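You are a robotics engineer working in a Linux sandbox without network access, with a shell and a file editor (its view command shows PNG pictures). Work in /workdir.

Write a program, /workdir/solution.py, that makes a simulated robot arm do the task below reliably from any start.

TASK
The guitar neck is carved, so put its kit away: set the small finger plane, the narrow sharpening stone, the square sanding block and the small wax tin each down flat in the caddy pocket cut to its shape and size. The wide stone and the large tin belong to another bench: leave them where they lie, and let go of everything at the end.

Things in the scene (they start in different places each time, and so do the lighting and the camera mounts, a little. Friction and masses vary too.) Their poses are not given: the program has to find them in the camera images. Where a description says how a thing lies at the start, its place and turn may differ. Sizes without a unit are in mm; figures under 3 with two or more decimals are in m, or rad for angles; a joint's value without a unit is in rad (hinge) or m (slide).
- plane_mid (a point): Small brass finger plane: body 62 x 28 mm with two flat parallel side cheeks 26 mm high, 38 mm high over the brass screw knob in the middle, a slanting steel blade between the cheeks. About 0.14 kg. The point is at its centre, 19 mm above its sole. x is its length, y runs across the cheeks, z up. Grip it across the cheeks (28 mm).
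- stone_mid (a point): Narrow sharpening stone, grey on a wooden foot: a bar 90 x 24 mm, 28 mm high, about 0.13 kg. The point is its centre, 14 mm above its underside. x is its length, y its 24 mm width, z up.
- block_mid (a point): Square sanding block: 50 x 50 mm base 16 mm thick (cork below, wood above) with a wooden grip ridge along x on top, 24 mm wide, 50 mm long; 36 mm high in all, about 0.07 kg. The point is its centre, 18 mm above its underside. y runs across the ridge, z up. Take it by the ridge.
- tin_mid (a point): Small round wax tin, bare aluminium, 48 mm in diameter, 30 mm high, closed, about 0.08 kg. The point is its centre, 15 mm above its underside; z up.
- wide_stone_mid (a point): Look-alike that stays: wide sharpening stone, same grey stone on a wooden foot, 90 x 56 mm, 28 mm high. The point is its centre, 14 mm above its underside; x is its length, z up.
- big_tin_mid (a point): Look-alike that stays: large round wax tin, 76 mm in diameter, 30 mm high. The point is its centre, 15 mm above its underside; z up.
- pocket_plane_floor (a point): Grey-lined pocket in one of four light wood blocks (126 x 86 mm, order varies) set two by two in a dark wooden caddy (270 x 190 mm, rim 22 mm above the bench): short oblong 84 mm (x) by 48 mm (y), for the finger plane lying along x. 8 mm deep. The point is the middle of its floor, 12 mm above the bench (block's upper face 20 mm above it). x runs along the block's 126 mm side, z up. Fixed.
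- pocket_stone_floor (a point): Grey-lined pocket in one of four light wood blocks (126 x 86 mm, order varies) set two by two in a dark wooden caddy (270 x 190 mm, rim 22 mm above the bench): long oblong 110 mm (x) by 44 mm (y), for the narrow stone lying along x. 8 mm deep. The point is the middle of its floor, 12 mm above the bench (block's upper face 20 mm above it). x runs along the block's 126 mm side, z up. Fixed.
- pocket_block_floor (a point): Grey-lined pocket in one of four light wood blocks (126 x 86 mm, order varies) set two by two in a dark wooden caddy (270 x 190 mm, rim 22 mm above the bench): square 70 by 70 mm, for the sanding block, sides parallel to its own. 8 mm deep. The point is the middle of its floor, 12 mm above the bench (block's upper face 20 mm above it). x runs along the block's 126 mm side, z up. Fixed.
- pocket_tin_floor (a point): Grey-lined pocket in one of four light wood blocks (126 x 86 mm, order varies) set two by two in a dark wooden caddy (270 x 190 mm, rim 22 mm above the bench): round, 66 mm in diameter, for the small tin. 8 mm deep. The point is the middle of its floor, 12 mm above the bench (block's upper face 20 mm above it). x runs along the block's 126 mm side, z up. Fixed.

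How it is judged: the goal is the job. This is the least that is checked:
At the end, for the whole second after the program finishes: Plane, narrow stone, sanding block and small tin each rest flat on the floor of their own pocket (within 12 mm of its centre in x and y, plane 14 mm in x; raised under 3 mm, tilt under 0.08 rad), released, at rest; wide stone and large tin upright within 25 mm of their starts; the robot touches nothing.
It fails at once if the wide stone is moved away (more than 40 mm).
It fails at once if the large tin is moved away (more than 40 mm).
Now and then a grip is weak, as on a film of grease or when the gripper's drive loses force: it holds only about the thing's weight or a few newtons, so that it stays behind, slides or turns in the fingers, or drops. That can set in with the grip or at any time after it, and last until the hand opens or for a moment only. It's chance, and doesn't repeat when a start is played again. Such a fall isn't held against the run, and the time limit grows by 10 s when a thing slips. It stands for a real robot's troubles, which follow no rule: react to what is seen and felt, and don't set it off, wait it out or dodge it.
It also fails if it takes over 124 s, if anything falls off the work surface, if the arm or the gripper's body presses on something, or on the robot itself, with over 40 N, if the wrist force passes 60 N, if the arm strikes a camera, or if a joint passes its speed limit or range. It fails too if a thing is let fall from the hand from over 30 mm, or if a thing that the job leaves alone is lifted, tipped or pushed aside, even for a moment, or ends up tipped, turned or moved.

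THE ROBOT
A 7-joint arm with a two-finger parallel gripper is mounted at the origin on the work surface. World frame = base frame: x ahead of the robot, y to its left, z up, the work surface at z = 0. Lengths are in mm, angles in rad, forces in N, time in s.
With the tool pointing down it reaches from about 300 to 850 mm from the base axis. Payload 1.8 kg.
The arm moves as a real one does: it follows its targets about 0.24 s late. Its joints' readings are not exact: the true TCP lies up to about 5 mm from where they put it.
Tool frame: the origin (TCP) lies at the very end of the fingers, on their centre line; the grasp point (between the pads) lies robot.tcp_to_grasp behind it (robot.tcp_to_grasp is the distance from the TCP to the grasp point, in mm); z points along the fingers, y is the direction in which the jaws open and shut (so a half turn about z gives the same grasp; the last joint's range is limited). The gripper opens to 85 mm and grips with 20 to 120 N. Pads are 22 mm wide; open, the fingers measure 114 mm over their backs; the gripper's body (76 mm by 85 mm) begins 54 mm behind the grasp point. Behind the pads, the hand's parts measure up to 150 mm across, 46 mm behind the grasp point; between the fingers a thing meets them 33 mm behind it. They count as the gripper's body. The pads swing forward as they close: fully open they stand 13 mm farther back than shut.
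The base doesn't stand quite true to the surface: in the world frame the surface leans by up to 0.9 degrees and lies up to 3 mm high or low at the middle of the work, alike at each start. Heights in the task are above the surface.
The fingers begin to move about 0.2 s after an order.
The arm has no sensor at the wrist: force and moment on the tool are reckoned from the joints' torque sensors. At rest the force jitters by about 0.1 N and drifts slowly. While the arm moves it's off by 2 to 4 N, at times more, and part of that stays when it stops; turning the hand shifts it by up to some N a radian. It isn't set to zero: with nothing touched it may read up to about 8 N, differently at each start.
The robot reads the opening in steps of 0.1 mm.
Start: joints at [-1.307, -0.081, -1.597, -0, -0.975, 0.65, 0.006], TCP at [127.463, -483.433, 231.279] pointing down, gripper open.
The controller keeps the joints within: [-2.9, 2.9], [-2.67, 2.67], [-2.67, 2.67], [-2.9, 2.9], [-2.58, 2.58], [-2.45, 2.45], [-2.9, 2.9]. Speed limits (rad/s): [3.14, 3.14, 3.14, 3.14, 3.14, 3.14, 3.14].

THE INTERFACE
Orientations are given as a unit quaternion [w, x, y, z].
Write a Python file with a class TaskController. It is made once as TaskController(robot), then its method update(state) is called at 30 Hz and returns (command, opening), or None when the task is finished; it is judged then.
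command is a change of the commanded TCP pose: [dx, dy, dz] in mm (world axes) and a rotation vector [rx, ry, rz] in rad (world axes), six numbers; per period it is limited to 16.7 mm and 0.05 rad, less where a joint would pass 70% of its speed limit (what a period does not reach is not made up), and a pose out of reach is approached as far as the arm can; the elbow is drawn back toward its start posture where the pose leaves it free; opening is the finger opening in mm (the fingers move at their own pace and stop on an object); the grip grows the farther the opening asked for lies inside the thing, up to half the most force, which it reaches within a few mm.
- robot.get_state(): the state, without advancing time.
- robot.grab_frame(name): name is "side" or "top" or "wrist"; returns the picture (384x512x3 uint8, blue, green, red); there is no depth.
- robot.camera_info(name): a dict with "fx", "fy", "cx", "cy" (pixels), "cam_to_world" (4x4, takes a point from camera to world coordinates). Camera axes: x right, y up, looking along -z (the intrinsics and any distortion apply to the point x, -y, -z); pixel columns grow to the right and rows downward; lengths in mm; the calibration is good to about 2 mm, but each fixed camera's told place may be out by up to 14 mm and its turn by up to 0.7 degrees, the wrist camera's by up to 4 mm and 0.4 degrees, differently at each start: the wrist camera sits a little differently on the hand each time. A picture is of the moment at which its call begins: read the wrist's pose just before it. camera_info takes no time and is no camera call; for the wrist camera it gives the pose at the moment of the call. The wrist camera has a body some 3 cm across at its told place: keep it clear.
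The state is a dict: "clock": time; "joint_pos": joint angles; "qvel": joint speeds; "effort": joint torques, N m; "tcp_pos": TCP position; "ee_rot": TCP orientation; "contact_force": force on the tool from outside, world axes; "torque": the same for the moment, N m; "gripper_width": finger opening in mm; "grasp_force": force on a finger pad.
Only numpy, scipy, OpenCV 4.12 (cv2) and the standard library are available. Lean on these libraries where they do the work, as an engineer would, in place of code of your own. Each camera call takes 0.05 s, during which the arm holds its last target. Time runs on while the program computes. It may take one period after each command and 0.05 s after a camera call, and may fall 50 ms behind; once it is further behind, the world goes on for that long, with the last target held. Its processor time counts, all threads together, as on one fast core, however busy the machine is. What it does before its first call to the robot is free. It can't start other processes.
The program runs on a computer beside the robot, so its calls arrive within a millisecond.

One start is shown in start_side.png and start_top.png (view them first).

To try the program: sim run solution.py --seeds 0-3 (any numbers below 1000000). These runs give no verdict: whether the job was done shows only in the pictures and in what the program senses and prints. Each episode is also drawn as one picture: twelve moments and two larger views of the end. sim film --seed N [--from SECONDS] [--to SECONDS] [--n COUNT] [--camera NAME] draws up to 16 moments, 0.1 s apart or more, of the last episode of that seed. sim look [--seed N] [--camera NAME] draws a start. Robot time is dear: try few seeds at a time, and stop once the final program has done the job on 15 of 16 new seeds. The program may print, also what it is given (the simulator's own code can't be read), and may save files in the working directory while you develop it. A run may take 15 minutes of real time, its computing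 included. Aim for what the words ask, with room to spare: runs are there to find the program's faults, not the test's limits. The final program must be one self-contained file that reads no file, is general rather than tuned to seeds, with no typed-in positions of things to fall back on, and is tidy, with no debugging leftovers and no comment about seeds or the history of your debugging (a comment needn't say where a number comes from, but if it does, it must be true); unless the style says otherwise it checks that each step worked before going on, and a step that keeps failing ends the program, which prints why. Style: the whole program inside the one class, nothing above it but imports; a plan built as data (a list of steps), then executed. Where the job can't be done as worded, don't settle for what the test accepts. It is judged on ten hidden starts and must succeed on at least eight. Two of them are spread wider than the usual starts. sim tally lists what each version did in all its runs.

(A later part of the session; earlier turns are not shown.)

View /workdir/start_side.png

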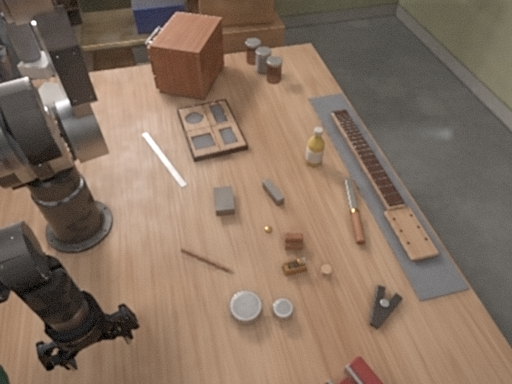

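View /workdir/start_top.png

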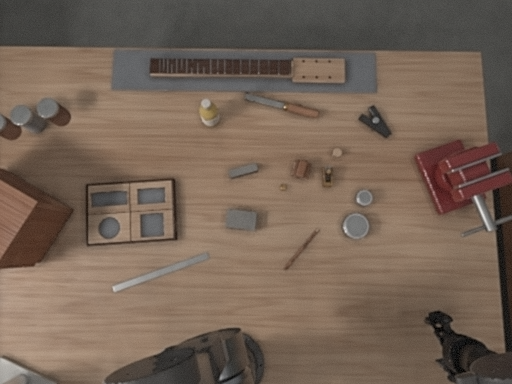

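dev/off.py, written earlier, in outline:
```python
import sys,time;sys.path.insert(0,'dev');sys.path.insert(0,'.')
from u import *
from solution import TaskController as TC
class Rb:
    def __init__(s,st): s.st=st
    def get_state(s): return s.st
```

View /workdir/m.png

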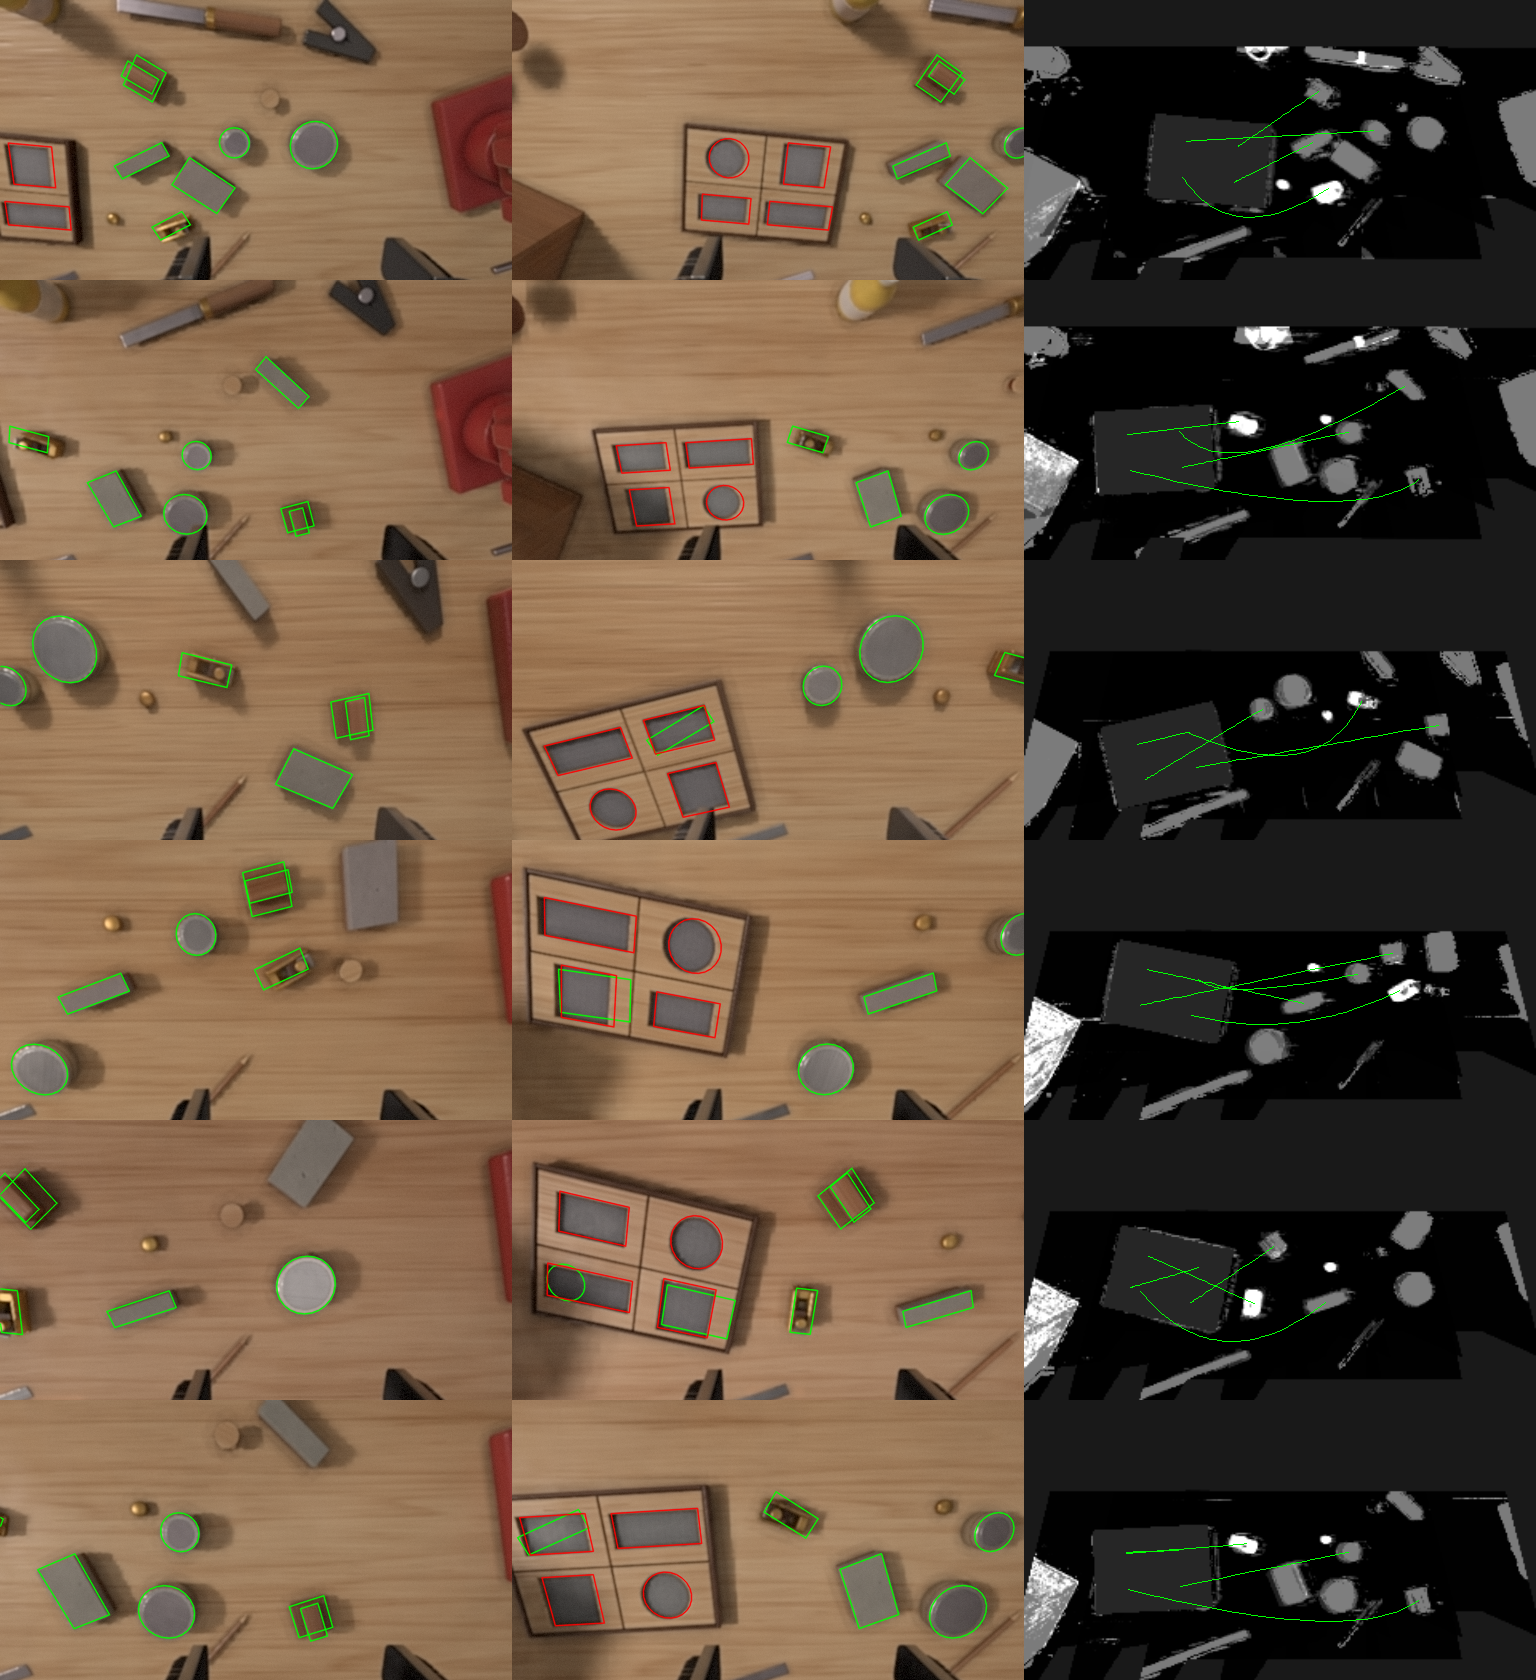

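```bash
cd /workdir; cat > dev/t2.py <<'E'
from off import *
out=[]
for f,idx in (('data/b_29888.pkl',6),('data/b_31527.pkl',5),('data/c_30317.pkl',6)):
    d=pickle.load(open(f,'rb'))['shots']; sh=d[1:5] if 'b_' in f else d[2:6]
    c=TC(Rb(d[0]['st'])); vs=[c._make_view(s['img'],s['info'],0) for s in sh]; c._find_all(vs)
    s=d[idx]; v=c._make_view(s['img'],s['info'],0); p,m=c._fit_caddy(v,c.caddy); print(p,m)
    p[2]=-2
    X,Y=np.meshgrid(np.arange(-150,150,1/3),np.arange(-105,105,1/3)); P=np.dstack([c._to_world(p,np.dstack([X,Y])),0*X+p[2]+20])
    v['img']=s['img']; im=c._sample(v,'img',P); out.append(im)
    g=im[...,2].astype(float)
    np.set_printoptions(precision=0)
    px=g[(105+80)*3:(105+86)*3].mean(0); py=g[:,(150+6)*3:(150+9)*3].mean(1)
    print(px[30:90:3],px[435:468:3],px[813:873:3]);print(py[15:75:3],py[300:333:3],py[558:618:3]);np.set_printoptions(precision=1)
cv2.imwrite('m.png',np.vstack([np.hstack(out[:2]),np.hstack([out[2],out[2]*0])]))
E
cd /workdir; PYTHONPATH=dev python3 dev/t2.py
```

View /workdir/m.png

```text
Traceback (most recent call last):
  File "/workdir/dev/t2.py", line 1, in <module>
    from off import *
  File "/workdir/dev/off.py", line 2, in <module>
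    from u import *
  File "/workdir/dev/u.py", line 1, in <module>
    import cv2,numpy as np,pickle,glob
ModuleNotFoundError: No module named 'cv2'
```

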